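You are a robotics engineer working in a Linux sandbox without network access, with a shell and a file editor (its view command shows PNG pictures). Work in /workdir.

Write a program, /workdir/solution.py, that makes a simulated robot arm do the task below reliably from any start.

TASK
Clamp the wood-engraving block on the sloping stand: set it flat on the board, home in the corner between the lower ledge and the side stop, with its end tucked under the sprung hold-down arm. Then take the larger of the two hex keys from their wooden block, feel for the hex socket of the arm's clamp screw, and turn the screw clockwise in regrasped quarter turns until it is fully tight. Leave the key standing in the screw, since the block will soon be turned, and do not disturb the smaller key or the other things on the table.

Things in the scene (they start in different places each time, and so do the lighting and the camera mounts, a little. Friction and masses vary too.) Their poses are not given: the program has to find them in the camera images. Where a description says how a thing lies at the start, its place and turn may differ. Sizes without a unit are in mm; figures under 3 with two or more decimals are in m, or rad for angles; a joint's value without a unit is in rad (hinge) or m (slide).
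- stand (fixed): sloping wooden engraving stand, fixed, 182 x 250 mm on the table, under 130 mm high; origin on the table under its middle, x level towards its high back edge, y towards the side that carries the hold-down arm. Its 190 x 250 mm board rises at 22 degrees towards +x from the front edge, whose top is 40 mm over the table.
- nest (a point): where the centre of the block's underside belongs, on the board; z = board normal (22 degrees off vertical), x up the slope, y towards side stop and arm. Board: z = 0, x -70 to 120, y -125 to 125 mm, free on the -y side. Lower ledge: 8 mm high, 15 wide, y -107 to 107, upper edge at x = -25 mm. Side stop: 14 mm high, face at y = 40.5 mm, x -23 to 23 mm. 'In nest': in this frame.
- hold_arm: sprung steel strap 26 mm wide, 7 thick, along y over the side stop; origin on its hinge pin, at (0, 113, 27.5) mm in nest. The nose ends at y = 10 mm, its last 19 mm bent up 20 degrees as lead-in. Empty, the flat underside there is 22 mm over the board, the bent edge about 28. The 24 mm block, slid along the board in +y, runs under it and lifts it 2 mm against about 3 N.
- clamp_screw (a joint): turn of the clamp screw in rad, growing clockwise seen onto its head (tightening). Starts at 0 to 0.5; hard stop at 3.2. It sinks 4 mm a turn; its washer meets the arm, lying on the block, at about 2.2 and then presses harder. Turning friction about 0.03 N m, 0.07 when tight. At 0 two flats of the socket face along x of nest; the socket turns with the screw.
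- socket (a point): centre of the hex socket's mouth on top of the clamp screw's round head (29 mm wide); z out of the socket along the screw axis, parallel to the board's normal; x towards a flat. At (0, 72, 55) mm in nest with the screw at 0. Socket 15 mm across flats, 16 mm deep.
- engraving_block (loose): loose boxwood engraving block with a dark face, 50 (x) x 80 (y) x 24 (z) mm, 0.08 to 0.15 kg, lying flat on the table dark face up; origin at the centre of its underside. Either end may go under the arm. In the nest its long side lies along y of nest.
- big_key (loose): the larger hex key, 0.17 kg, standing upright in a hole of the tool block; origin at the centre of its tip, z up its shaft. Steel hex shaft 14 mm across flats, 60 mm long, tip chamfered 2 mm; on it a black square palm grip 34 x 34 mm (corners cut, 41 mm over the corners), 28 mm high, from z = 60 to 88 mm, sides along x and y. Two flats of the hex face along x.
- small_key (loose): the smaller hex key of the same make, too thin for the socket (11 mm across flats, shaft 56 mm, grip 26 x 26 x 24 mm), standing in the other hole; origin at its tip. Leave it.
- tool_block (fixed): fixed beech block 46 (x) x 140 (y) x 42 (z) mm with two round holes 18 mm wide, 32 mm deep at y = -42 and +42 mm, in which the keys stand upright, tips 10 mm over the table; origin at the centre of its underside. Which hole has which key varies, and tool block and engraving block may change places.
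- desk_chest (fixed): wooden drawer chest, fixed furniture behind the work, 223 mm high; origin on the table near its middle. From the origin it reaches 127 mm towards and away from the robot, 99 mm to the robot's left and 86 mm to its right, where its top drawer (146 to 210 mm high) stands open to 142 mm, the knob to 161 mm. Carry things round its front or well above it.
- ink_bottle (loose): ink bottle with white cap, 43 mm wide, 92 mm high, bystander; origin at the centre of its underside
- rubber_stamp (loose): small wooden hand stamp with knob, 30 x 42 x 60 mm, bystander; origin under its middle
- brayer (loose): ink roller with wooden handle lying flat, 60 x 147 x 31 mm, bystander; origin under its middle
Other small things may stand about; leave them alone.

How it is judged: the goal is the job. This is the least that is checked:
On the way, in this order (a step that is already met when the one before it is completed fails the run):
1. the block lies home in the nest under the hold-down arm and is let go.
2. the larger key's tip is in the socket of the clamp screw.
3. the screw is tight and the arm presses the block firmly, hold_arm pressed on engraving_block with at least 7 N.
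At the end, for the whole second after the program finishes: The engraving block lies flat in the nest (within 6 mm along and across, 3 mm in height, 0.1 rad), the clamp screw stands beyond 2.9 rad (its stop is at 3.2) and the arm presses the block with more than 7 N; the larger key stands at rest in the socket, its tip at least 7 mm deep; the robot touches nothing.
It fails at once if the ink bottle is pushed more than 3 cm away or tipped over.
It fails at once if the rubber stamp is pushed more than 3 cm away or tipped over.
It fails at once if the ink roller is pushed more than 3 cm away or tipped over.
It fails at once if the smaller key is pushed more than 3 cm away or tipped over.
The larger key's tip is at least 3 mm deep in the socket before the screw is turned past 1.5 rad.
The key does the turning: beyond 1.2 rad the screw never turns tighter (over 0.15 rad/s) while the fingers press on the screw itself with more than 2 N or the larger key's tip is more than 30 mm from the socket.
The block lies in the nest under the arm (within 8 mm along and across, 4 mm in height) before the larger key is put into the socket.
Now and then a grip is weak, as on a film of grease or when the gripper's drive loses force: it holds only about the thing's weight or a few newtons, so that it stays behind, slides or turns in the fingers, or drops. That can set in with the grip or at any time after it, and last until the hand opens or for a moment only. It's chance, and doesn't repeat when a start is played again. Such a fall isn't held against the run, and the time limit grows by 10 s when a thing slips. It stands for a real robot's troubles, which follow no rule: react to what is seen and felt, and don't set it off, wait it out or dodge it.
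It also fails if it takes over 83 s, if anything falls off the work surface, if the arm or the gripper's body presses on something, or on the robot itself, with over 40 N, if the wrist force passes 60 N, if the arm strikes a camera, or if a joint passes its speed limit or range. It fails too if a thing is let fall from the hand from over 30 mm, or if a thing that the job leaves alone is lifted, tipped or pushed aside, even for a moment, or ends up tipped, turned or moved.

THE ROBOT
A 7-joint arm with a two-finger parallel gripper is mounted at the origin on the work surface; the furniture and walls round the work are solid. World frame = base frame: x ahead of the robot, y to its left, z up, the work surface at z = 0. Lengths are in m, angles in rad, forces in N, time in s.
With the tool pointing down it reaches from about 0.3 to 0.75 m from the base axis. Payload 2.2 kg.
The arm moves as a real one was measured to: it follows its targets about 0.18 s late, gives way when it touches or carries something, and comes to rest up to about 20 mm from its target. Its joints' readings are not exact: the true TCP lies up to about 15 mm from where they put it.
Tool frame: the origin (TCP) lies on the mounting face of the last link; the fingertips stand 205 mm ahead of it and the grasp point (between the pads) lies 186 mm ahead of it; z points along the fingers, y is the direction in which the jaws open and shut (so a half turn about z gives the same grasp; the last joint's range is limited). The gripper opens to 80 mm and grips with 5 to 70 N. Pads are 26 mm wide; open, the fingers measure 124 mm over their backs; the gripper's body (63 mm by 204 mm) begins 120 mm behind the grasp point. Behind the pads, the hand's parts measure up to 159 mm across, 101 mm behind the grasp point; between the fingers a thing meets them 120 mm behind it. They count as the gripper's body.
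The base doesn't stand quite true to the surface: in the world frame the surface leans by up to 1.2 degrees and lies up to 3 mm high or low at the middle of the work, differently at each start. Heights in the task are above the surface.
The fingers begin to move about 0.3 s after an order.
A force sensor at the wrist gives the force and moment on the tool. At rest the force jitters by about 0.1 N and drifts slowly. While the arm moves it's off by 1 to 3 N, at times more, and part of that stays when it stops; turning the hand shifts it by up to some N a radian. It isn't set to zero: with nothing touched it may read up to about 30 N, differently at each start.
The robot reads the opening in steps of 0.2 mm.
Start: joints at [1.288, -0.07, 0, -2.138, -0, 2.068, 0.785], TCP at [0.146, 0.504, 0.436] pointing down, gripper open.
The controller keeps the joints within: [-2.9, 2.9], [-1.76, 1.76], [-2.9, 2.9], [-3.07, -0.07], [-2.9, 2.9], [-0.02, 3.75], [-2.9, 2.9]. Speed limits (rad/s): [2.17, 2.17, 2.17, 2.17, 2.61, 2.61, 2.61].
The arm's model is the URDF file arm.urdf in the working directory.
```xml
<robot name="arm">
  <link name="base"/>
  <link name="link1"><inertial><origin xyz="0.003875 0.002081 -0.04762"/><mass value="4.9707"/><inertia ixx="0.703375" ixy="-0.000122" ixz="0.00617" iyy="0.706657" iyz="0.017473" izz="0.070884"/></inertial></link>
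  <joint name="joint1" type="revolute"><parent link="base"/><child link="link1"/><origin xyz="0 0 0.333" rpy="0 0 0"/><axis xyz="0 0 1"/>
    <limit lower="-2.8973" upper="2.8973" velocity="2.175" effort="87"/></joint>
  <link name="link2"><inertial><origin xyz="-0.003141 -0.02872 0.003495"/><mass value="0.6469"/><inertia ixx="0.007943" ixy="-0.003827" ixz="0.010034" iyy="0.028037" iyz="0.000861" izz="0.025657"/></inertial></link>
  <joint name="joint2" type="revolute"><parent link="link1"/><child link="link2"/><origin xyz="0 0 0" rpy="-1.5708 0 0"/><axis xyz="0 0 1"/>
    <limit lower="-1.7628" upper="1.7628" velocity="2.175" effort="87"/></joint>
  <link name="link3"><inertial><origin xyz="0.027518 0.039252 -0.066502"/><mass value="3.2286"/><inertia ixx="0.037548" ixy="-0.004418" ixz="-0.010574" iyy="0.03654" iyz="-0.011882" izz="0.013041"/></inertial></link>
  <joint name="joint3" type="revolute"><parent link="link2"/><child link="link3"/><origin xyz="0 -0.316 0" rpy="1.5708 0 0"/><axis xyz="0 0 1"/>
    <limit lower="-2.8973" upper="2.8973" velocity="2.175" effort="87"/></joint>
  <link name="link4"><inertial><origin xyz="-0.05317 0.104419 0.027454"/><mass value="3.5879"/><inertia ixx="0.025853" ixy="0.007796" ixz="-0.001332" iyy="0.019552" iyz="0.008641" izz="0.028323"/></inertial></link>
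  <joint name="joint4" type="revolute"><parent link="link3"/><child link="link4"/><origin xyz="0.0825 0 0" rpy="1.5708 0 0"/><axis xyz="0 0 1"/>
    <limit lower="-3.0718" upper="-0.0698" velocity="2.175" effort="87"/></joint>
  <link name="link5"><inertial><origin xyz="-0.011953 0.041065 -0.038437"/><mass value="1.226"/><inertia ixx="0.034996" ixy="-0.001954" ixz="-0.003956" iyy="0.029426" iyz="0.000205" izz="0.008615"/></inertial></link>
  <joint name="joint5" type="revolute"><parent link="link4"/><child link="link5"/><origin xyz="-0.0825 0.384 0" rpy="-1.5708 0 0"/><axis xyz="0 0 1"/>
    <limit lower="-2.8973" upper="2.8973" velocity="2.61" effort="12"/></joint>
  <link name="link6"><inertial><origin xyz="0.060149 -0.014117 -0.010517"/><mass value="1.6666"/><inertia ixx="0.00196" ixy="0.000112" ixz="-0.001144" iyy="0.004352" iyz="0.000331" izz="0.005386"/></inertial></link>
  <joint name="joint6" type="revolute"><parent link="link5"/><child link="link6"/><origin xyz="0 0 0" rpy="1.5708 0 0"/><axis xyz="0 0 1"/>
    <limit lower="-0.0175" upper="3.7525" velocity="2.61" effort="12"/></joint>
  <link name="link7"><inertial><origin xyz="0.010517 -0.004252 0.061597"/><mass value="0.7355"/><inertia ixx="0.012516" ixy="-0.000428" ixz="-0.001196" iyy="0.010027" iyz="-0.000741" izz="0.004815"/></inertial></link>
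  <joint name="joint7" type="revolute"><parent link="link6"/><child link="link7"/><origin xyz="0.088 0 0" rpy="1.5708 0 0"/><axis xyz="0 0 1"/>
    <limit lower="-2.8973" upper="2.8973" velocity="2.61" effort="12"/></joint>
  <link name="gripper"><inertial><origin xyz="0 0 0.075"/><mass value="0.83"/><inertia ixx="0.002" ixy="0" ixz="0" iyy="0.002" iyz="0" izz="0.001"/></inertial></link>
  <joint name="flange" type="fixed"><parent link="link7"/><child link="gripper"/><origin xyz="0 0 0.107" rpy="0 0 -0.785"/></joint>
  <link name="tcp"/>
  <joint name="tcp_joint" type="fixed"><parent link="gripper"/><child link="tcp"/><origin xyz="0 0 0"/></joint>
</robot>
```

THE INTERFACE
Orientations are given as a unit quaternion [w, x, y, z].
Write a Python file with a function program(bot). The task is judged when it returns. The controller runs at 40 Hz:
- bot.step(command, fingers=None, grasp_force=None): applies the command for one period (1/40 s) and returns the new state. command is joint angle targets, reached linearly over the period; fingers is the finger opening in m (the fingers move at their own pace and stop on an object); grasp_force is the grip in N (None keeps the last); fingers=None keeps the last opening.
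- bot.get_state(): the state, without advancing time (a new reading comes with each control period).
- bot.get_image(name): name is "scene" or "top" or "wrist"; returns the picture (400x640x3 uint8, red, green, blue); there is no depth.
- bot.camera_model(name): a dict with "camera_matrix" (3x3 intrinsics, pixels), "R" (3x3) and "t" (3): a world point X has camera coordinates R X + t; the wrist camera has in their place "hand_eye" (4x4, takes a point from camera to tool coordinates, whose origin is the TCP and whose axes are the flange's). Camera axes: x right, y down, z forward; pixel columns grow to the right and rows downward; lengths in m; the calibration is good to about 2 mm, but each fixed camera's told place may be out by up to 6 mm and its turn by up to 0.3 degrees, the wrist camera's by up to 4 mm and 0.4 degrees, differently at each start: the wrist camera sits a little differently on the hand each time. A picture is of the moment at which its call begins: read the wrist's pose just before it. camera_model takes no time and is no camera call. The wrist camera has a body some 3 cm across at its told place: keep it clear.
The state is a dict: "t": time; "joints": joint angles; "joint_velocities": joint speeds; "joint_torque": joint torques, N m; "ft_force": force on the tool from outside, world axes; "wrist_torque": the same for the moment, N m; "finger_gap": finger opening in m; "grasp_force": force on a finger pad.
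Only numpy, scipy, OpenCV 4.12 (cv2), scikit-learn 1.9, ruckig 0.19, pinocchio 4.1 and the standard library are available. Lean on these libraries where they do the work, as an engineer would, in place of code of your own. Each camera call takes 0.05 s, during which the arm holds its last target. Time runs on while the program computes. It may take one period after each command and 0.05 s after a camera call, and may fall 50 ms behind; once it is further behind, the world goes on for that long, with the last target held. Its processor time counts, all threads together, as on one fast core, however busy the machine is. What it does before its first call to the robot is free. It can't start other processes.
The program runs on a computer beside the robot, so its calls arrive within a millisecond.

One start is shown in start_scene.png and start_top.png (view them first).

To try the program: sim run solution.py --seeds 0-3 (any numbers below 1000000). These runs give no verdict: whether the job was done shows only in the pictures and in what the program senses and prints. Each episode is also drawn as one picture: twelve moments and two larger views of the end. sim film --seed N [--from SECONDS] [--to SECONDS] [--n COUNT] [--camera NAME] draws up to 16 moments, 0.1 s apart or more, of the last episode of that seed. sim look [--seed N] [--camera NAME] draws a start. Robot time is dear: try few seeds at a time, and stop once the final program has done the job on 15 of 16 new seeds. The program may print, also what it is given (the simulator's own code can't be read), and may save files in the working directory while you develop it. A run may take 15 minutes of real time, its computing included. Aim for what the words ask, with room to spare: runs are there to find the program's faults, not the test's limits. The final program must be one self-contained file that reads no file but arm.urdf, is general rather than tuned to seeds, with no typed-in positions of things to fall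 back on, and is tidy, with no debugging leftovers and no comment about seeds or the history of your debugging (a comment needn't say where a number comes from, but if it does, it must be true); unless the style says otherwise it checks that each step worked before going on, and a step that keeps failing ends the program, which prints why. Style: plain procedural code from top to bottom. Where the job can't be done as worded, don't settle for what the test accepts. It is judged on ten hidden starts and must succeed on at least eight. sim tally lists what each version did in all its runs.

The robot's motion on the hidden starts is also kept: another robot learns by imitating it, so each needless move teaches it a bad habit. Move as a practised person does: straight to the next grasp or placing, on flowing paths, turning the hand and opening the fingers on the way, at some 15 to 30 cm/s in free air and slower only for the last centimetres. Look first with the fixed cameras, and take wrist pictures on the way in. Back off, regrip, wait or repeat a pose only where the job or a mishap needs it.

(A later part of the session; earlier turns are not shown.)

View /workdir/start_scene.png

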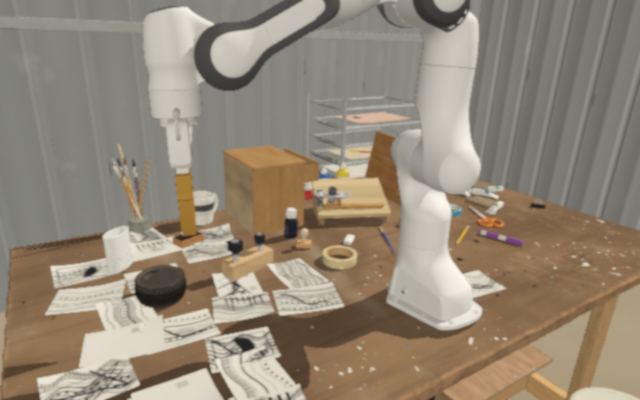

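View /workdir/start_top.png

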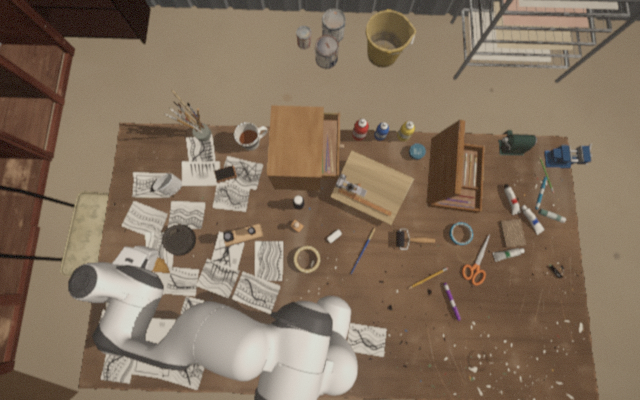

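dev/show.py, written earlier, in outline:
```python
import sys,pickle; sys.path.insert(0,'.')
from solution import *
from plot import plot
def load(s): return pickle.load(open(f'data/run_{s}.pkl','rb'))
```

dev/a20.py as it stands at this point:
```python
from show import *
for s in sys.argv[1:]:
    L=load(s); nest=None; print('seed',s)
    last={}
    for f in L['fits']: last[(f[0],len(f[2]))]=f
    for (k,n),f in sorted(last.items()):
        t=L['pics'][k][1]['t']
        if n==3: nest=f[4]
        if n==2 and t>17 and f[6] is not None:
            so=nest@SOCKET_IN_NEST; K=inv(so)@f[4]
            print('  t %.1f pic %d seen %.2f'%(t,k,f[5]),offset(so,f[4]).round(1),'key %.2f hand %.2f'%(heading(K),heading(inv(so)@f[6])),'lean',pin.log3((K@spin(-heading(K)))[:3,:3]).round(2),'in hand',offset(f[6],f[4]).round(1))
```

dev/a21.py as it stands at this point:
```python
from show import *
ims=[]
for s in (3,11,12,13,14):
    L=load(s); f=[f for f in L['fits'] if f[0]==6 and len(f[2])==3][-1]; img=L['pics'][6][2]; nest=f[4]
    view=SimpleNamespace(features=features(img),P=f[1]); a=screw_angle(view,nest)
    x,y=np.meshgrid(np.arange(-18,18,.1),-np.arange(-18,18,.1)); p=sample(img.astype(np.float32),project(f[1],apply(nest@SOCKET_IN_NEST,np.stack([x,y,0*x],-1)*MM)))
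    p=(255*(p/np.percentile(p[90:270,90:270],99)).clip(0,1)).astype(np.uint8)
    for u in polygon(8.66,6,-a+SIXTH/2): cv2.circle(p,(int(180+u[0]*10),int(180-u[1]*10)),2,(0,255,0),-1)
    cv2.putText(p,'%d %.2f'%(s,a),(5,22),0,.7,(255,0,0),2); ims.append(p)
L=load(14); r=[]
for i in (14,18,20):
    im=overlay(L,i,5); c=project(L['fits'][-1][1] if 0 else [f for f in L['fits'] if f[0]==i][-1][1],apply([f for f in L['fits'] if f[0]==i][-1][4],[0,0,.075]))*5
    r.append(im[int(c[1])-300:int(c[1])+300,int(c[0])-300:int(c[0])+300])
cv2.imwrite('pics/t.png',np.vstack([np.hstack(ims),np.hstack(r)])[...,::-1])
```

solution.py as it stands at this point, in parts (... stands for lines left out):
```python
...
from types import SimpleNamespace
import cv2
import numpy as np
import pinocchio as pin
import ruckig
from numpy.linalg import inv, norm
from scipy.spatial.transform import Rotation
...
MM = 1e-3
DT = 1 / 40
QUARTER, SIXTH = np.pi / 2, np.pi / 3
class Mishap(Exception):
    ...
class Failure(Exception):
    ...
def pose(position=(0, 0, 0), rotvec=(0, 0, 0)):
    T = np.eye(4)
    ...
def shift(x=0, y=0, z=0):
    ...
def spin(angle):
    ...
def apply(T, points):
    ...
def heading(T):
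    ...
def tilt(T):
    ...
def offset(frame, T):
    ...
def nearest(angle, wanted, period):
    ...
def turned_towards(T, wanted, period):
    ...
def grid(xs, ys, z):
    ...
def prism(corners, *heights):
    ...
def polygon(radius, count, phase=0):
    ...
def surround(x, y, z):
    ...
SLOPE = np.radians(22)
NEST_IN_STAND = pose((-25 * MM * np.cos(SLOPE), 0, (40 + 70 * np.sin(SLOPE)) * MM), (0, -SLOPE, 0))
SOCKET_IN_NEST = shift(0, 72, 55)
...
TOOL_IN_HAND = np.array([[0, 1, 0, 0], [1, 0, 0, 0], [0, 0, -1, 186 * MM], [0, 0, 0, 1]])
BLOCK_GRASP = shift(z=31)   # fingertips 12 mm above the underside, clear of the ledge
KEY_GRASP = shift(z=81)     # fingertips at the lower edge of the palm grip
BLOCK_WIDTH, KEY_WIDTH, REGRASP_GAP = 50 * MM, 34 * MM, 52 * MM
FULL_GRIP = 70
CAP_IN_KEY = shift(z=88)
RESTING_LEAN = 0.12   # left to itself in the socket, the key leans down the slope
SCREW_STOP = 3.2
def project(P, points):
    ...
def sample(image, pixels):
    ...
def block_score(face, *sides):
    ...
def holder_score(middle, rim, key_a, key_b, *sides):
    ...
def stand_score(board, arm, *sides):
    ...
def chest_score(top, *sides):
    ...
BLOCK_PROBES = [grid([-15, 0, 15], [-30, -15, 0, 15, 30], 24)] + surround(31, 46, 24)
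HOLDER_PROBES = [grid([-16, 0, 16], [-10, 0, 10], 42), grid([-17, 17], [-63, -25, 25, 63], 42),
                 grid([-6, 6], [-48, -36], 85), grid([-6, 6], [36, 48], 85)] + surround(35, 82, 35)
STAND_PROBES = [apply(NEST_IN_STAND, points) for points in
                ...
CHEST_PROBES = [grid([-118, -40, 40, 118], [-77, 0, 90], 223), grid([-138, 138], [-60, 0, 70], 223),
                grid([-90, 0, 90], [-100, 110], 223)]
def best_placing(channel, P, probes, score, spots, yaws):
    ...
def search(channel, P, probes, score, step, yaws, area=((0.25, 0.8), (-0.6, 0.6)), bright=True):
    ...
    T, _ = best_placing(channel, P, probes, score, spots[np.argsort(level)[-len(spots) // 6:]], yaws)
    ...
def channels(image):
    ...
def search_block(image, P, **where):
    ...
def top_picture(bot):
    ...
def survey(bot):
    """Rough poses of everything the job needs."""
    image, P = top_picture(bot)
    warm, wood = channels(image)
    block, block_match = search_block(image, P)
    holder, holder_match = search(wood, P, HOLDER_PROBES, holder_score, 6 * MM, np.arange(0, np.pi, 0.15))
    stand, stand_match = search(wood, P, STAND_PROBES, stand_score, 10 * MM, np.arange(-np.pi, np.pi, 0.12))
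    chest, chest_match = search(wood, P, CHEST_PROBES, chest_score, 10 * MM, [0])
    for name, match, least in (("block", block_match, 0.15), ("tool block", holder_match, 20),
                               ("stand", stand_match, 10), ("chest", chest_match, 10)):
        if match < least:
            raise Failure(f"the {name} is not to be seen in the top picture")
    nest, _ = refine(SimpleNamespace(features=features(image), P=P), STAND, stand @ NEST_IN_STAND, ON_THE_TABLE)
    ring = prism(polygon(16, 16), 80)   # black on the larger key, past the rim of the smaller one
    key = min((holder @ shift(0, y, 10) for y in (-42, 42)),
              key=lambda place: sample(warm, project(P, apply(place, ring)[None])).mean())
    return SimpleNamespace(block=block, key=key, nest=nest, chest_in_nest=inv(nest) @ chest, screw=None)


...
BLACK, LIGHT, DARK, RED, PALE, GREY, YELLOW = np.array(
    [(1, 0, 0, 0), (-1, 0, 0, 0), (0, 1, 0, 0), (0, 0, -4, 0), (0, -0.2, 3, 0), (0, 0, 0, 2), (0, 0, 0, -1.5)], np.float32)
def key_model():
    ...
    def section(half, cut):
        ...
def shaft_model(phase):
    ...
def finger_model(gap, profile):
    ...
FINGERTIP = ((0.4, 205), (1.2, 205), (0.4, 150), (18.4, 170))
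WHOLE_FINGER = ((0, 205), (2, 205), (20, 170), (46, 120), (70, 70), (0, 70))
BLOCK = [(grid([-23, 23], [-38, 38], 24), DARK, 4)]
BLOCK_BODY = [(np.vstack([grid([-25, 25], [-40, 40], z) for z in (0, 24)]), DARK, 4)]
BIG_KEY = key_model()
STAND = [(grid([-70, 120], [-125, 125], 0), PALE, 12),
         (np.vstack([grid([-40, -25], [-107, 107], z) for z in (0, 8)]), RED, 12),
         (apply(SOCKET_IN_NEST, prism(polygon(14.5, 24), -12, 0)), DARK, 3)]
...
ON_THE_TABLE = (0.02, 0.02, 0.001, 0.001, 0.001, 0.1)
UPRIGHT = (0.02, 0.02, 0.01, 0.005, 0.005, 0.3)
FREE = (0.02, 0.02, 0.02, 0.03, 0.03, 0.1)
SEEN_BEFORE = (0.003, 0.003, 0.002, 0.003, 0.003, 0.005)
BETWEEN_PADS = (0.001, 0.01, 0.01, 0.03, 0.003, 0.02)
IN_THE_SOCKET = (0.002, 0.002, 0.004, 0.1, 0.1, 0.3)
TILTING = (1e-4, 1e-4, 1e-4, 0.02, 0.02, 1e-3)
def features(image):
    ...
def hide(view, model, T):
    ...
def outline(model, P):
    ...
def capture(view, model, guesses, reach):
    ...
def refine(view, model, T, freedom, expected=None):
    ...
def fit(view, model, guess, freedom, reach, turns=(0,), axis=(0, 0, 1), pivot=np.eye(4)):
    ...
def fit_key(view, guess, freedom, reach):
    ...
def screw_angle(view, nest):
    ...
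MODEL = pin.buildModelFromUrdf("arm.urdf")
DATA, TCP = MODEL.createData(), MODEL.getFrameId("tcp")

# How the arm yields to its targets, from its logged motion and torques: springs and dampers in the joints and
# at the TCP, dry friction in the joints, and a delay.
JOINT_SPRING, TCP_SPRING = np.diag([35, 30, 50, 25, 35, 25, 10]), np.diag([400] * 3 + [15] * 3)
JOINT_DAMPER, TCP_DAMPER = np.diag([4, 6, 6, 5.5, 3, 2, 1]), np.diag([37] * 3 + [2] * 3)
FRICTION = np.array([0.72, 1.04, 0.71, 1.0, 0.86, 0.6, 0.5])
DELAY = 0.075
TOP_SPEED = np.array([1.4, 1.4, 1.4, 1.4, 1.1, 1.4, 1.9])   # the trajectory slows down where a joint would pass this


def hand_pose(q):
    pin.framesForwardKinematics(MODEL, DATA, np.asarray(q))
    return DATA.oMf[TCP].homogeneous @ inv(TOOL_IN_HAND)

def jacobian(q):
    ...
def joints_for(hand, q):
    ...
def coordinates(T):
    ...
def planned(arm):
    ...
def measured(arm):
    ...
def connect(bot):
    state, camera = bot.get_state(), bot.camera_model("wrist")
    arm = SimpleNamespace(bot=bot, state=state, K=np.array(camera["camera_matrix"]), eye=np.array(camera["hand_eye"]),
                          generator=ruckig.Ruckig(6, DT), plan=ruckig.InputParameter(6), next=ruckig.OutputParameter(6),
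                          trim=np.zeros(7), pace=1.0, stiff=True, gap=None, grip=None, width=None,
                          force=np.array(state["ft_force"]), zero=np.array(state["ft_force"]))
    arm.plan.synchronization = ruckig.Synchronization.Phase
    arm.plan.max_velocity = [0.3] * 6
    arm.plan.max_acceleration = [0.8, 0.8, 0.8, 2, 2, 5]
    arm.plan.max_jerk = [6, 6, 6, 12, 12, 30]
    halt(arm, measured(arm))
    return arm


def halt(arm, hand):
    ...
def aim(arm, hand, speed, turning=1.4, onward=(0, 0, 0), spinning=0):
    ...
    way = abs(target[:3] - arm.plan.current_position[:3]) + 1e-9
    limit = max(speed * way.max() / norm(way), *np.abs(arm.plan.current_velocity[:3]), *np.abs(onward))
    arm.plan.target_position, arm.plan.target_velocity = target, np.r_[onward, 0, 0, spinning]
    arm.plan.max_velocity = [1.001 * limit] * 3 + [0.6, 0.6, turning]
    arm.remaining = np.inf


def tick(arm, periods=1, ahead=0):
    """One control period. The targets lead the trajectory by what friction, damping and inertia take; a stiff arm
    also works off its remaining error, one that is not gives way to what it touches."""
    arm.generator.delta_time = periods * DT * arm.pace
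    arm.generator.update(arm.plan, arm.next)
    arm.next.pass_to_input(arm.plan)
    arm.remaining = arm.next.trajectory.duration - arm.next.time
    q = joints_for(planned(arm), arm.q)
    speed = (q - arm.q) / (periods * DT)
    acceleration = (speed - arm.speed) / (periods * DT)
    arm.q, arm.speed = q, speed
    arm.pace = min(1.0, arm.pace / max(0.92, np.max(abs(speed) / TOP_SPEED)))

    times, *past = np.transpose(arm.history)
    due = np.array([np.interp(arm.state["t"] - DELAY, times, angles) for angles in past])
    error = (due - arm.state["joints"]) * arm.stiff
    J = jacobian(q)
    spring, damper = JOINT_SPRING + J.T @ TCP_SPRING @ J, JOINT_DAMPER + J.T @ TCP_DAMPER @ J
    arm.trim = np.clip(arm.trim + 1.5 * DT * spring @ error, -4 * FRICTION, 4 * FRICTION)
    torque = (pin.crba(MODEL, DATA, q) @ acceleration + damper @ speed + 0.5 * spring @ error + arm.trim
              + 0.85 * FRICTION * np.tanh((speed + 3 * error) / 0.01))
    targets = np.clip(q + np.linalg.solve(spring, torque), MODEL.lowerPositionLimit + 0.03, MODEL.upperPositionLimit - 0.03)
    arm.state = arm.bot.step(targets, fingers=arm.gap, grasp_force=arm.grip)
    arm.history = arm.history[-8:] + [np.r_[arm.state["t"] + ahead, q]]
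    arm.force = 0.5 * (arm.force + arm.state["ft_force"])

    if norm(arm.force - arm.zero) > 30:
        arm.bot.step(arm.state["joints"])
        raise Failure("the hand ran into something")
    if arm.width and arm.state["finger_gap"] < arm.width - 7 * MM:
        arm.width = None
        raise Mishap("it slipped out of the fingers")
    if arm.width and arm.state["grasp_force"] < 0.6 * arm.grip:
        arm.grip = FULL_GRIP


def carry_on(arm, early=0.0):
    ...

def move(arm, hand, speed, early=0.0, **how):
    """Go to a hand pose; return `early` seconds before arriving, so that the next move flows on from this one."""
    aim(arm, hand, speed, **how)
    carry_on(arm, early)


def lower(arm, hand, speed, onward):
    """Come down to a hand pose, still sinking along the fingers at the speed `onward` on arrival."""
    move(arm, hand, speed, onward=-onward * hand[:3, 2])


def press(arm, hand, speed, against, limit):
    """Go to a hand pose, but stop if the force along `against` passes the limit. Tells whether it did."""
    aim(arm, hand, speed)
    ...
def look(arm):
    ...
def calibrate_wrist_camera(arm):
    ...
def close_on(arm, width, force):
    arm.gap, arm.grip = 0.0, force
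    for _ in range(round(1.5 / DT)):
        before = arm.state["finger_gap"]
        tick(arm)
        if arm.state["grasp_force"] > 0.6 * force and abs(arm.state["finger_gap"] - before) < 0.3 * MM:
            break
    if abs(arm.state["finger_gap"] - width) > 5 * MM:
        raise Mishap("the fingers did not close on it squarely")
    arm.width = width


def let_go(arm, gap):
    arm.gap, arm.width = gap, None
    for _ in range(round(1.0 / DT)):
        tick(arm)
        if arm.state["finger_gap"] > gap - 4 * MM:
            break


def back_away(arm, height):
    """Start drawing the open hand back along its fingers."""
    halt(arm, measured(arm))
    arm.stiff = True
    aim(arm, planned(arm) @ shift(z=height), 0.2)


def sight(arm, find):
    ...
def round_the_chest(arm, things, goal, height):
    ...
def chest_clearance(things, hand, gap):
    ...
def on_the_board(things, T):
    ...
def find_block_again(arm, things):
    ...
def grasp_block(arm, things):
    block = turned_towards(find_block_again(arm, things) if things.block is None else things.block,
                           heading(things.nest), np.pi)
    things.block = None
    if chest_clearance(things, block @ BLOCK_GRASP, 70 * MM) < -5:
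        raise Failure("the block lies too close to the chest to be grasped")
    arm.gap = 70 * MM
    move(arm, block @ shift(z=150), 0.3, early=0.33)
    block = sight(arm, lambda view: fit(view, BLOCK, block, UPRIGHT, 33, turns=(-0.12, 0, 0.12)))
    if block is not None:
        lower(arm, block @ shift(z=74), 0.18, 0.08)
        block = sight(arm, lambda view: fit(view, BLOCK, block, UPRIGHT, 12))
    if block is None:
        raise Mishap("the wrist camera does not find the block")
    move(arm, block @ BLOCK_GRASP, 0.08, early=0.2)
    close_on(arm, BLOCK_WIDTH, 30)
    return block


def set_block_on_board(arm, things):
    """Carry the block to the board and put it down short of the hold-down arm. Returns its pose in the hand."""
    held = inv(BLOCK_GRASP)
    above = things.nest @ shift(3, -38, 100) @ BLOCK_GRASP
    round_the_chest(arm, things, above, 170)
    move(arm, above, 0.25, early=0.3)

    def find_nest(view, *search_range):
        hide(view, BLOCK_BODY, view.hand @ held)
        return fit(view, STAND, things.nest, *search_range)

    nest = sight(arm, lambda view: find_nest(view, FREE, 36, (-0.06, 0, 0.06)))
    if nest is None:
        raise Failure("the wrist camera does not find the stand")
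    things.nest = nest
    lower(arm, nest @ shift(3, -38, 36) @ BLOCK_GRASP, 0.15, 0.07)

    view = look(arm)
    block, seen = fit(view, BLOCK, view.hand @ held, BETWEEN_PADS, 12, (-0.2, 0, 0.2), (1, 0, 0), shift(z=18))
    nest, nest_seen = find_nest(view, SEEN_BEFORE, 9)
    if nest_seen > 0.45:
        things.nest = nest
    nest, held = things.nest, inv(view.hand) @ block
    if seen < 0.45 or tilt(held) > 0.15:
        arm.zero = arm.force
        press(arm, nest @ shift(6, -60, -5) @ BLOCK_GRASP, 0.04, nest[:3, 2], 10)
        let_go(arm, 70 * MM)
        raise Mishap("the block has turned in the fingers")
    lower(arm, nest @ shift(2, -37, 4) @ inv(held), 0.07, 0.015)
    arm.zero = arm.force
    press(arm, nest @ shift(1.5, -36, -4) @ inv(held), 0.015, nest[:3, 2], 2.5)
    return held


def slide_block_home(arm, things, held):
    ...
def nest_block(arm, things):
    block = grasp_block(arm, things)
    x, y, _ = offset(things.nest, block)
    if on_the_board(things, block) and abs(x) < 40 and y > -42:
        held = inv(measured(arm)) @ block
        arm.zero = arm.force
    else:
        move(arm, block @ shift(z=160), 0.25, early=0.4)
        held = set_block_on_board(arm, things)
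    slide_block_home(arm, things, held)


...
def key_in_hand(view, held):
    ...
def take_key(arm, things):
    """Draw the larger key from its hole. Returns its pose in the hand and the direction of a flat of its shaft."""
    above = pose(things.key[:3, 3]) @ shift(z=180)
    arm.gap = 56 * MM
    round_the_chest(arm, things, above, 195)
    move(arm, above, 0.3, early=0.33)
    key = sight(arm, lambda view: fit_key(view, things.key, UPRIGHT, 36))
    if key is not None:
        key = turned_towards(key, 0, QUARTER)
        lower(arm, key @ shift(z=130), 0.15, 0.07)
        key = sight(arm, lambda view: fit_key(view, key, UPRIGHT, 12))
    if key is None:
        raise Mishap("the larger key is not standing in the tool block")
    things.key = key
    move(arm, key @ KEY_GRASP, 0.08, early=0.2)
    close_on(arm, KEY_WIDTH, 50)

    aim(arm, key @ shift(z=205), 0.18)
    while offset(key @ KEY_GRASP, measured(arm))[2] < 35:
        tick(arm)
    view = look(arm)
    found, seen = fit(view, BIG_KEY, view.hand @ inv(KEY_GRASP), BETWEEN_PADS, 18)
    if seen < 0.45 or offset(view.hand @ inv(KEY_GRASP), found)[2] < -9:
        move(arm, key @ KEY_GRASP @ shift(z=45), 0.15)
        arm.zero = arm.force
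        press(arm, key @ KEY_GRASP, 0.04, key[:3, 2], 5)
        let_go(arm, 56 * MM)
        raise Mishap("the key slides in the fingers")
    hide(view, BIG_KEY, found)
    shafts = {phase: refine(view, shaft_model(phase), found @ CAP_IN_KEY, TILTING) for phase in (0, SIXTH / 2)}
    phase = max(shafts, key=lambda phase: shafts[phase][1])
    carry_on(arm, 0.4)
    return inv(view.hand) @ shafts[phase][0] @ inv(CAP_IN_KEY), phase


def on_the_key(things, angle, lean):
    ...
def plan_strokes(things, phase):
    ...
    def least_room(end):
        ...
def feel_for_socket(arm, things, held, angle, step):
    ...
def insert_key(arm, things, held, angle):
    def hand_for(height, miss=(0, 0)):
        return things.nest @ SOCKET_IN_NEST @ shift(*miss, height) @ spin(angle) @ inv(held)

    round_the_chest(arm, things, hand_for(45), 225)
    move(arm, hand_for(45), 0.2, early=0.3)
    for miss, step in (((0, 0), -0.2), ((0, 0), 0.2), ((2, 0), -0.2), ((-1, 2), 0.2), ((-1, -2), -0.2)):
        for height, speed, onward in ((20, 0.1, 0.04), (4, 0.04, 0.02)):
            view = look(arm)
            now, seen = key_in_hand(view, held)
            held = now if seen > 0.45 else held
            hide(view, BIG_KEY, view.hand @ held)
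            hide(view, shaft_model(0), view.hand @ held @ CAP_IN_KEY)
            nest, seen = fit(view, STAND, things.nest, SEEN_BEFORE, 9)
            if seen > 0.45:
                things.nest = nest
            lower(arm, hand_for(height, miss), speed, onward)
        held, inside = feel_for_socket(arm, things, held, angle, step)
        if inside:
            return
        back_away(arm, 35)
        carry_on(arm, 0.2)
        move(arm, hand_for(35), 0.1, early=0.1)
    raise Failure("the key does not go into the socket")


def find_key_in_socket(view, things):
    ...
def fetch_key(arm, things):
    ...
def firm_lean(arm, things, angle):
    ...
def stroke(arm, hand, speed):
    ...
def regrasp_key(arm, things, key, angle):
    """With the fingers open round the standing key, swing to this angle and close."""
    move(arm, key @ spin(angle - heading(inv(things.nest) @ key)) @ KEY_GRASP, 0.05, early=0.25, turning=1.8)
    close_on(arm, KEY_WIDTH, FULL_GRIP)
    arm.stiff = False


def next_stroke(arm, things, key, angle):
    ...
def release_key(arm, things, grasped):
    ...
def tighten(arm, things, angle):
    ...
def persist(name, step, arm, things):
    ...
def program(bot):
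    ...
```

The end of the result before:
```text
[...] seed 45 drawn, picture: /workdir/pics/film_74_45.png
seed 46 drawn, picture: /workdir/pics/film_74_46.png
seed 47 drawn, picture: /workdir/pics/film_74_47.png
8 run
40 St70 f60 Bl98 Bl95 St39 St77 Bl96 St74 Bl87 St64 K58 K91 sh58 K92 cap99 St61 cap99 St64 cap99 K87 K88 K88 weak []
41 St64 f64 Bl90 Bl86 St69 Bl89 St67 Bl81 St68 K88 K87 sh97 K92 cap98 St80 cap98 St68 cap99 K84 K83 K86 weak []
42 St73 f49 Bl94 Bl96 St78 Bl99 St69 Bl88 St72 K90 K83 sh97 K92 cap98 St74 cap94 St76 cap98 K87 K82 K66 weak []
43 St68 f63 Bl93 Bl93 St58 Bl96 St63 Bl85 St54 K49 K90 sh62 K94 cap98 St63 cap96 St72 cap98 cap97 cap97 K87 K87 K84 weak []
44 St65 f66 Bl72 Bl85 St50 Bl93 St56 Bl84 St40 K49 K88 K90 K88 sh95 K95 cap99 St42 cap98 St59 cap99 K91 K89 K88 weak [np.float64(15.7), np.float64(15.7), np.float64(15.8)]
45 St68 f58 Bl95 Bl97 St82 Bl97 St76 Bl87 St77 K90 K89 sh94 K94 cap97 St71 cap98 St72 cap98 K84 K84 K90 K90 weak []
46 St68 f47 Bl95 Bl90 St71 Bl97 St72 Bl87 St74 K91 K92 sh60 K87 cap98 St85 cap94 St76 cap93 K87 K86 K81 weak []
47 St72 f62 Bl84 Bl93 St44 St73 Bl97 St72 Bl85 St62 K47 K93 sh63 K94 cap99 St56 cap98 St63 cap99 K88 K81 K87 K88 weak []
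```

```bash
cd /workdir && python3 - <<'E'
import sys; sys.path.insert(0,'dev')
from show import *
lim=np.array([2.17]*4+[2.61]*3)
for s in range(40,48):
    L=load(s); v=np.array([x[1]['joint_velocities'] for x in L['steps']])/lim; t=[x[1]['t'] for x in L['steps']]
    print(s,abs(v).max(0).round(2),'j5 at %.1f'%t[abs(v[:,4]).argmax()],'j7 at %.1f'%t[abs(v[:,6]).argmax()])
E
python3 dev/show.py 44 12 24; cp pics/p.png pics/p44.png; python3 dev/show.py 43 0 34
```

View /workdir/pics/p.png

View /workdir/pics/p44.png

```text
40 [0.38 0.44 0.02 0.63 0.42 0.3  0.72] j5 at 30.6 j7 at 26.5
41 [0.38 0.51 0.01 0.7  0.37 0.32 0.71] j5 at 27.5 j7 at 22.3
42 [0.38 0.54 0.01 0.69 0.39 0.4  0.71] j5 at 10.6 j7 at 22.3
43 [0.38 0.48 0.01 0.64 0.61 0.21 0.76] j5 at 31.2 j7 at 23.1
44 [0.4  0.43 0.01 0.64 0.58 0.31 0.73] j5 at 35.0 j7 at 26.6
45 [0.39 0.53 0.01 0.53 0.41 0.42 0.75] j5 at 9.6 j7 at 17.0
46 [0.38 0.47 0.01 0.6  0.25 0.32 0.71] j5 at 8.2 j7 at 22.4
47 [0.37 0.5  0.01 0.66 0.51 0.23 0.85] j5 at 31.1 j7 at 30.2
```

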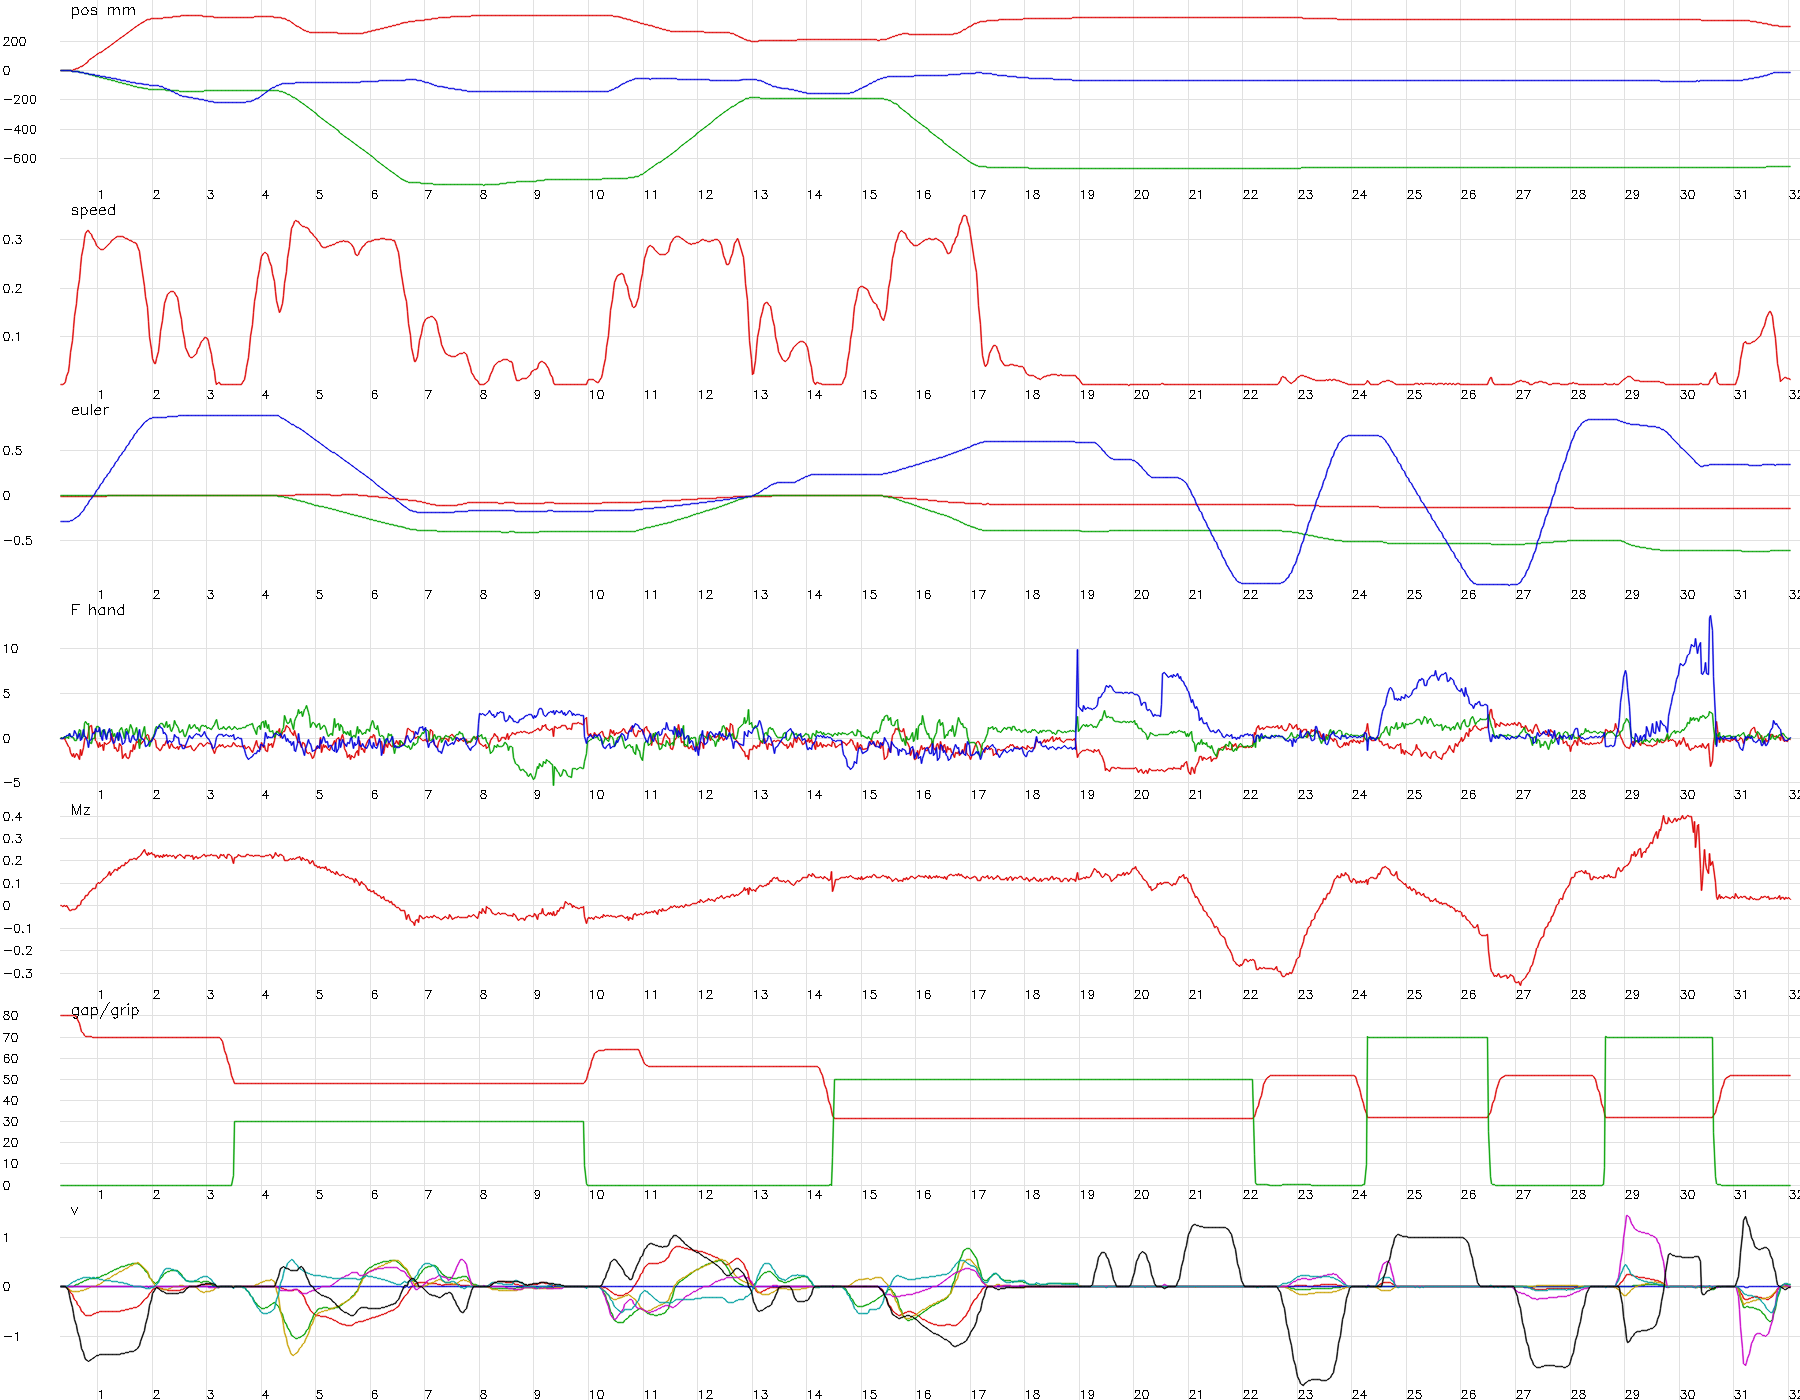

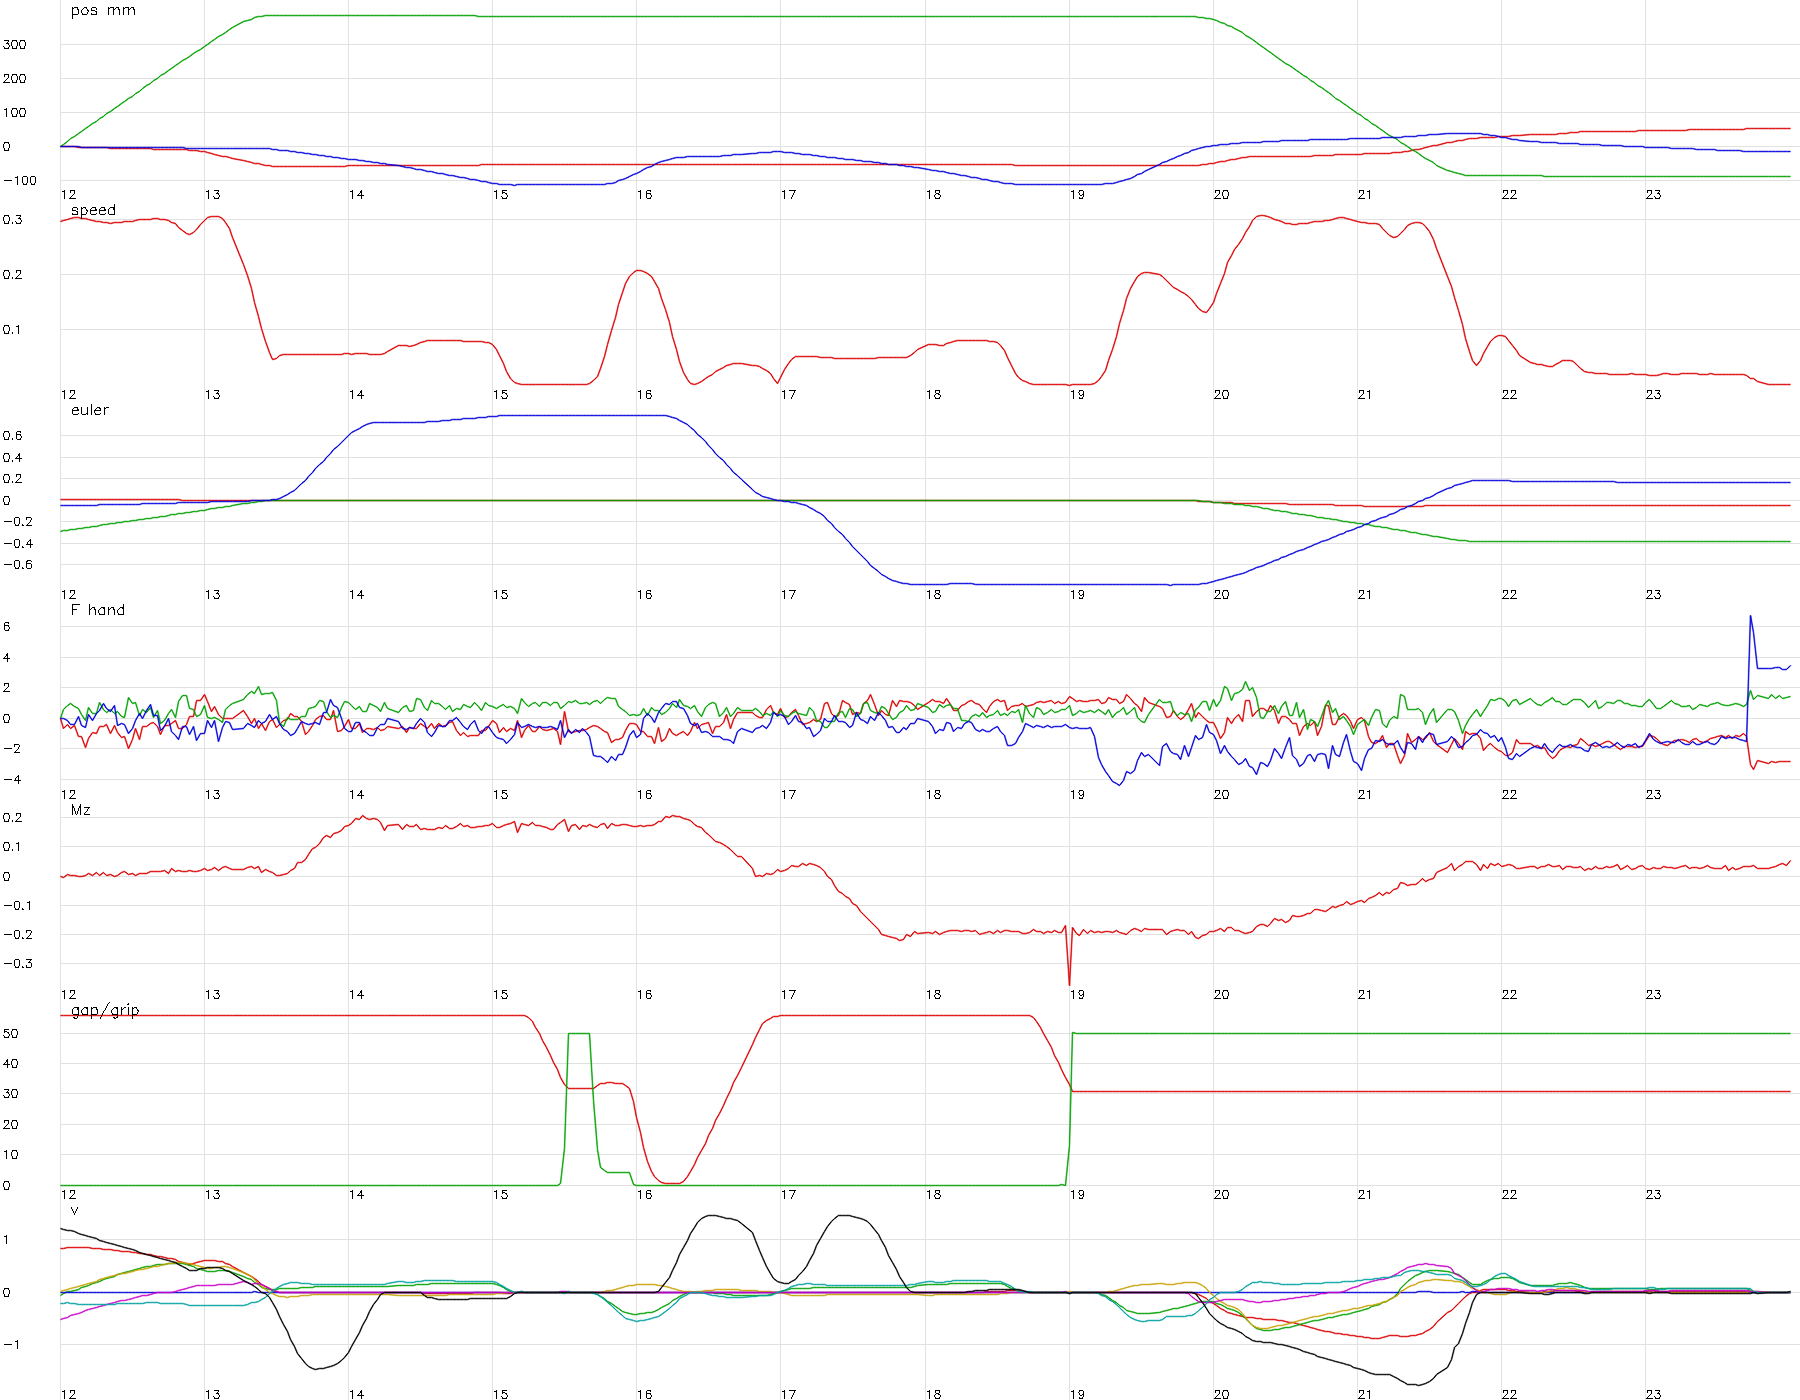

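```bash
cd /workdir && python3 - <<'E'
s=open('solution.py').read()
def rep(a,b):
    global s
    assert s.count(a)==1,(s.count(a),a)
    s=s.replace(a,b)
rep('''def lower(arm, hand, speed, onward):
    """Come down to a hand pose, still sinking along the fingers at the speed `onward` on arrival."""
    move(arm, hand, speed, onward=-onward * hand[:3, 2])''','''def lower(arm, hand, speed, onward, early=0.0):
    """Come down to a hand pose, still sinking along the fingers at the speed `onward` on arrival."""
    move(arm, hand, speed, early, onward=-onward * hand[:3, 2])''')
rep("move(arm, block @ shift(z=150), 0.3, early=0.33)","lower(arm, block @ shift(z=150), 0.3, 0.12, early=0.3)")
rep("move(arm, above, 0.25, early=0.3)","lower(arm, above, 0.25, 0.1, early=0.3)")
rep("move(arm, above, 0.3, early=0.33)","lower(arm, above, 0.3, 0.1, early=0.3)")
rep("move(arm, hand_for(45), 0.2, early=0.3)","lower(arm, hand_for(45), 0.2, 0.06, early=0.25)")
rep("above = pose(things.key[:3, 3]) @ shift(z=180)","above = things.key @ shift(z=180)")
rep("key = turned_towards(key, 0, QUARTER)","key = turned_towards(key, heading(above), QUARTER)")
rep("block=block, key=key,","block=block, key=pose(key[:3, 3]),")
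rep("early=0.25, turning=1.8)","early=0.25, turning=1.6)")
rep("1.1, 1.4, 1.9])","1.1, 1.4, 1.7])")
rep('''arm.width - 7 * MM''','''arm.width - 9 * MM''')
rep('''    if abs(arm.state["finger_gap"] - width) > 5 * MM:''','''    if not -7 * MM < arm.state["finger_gap"] - width < 3 * MM:''')
rep('''    if arm.width and arm.state["grasp_force"] < 0.6 * arm.grip:
        arm.grip = FULL_GRIP
''','''    if sagging(arm):
        arm.grip = FULL_GRIP
''')
rep('''def tick(arm''','''def sagging(arm):
    return arm.width is not None and arm.state["grasp_force"] < 0.6 * arm.grip


def tick(arm''')
rep('''def back_away(''','''def put_back(arm, grasp, why):
    """Give up a poor grip: set the thing down again where it was grasped."""
    gap = arm.width + 20 * MM
    arm.zero = arm.force
    press(arm, grasp, 0.06, grasp[:3, 2], 6)
    let_go(arm, gap)
    raise Mishap(why)


def rise_to(arm, grasp, height):
    """Follow a lift up to this height over the grasp pose, for as long as the grip holds."""
    while arm.remaining > 0 and offset(grasp, measured(arm))[2] < height:
        tick(arm)
        if sagging(arm):
            put_back(arm, grasp, "the grip has gone weak")


def back_away(''')
rep('''        move(arm, block @ shift(z=160), 0.25, early=0.4)
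''','''        aim(arm, block @ shift(z=160), 0.25)
        rise_to(arm, block @ BLOCK_GRASP, 65)
''')
rep('''    while offset(key @ KEY_GRASP, measured(arm))[2] < 35:
        tick(arm)
''','''    rise_to(arm, key @ KEY_GRASP, 35)
''')
rep('''        move(arm, key @ KEY_GRASP @ shift(z=45), 0.15)
        arm.zero = arm.force
        press(arm, key @ KEY_GRASP, 0.04, key[:3, 2], 5)
        let_go(arm, 56 * MM)
        raise Mishap("the key slides in the fingers")
''','''        put_back(arm, key @ KEY_GRASP, "the key slides in the fingers")
''')
rep('''    carry_on(arm, 0.4)
    return inv(view.hand)''','''    rise_to(arm, key @ KEY_GRASP, 75)
    return inv(view.hand)''')
rep('''            raise
        halt(arm, measured(arm))''','''            raise Failure("the key has dropped on the way to the screw") from None
        halt(arm, measured(arm))''')
open('solution.py','w').write(s)
E
cat > dev/a21.py <<'E'
from show import *
ims=[]
for s in (40,41,42,43,44,45,46,47,21,30):
    L=load(s); k=[f[0] for f in L['fits'] if len(f[2])==2 and f[0]>2][0]-1
    f=[f for f in L['fits'] if f[0]==k and len(f[2])==3][-1]; img=L['pics'][k][2]; nest=f[4]
    view=SimpleNamespace(features=features(img),P=f[1]); a=screw_angle(view,nest)
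    x,y=np.meshgrid(np.arange(-18,18,.1),-np.arange(-18,18,.1)); p=sample(img.astype(np.float32),project(f[1],apply(nest@SOCKET_IN_NEST,np.stack([x,y,0*x],-1)*MM)))
    p=(255*(p/np.percentile(p[90:270,90:270],99)).clip(0,1)).astype(np.uint8)
    for u in polygon(8.66,6,-a+SIXTH/2): cv2.circle(p,(int(180+u[0]*10),int(180-u[1]*10)),3,(0,255,0),-1)
    cv2.putText(p,'%d %.2f'%(s,a),(5,22),0,.7,(255,0,0),2); ims.append(p)
    print(s,[round(f[5],2) for f in L['fits'] if len(f[2][0][0])==12 and len(f[2])==1])
cv2.imwrite('pics/t.png',np.vstack([np.hstack(ims[:5]),np.hstack(ims[5:])])[...,::-1])
E
python3 dev/a21.py; python3 dev/a20.py 43
```

View /workdir/pics/t.png

```text
40 [np.float64(0.97), np.float64(0.58)]
41 [np.float64(0.73), np.float64(0.97)]
42 [np.float64(0.73), np.float64(0.97)]
43 [np.float64(0.97), np.float64(0.62)]
44 [np.float64(0.67), np.float64(0.95)]
45 [np.float64(0.74), np.float64(0.94)]
46 [np.float64(0.98), np.float64(0.6)]
47 [np.float64(0.96), np.float64(0.63)]
21 [np.float64(0.96), np.float64(0.59)]
30 [np.float64(0.96), np.float64(0.57)]
seed 43
  t 22.4 pic 15 seen 0.87 [  0.6   0.5 -14.1] key -0.62 hand -0.79 lean [ 0.   -0.11  0.  ] in hand [  0.3   1.  -78.5]
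  t 26.7 pic 16 seen 0.87 [  0.5   1.5 -14.6] key -0.43 hand -0.80 lean [-0.01 -0.1   0.  ] in hand [ -0.6  -2.4 -81.2]
  t 30.9 pic 17 seen 0.84 [  0.5   0.2 -11.3] key 0.93 hand 0.56 lean [ 0.04 -0.13 -0.  ] in hand [ -2.8   1.7 -80.4]
```

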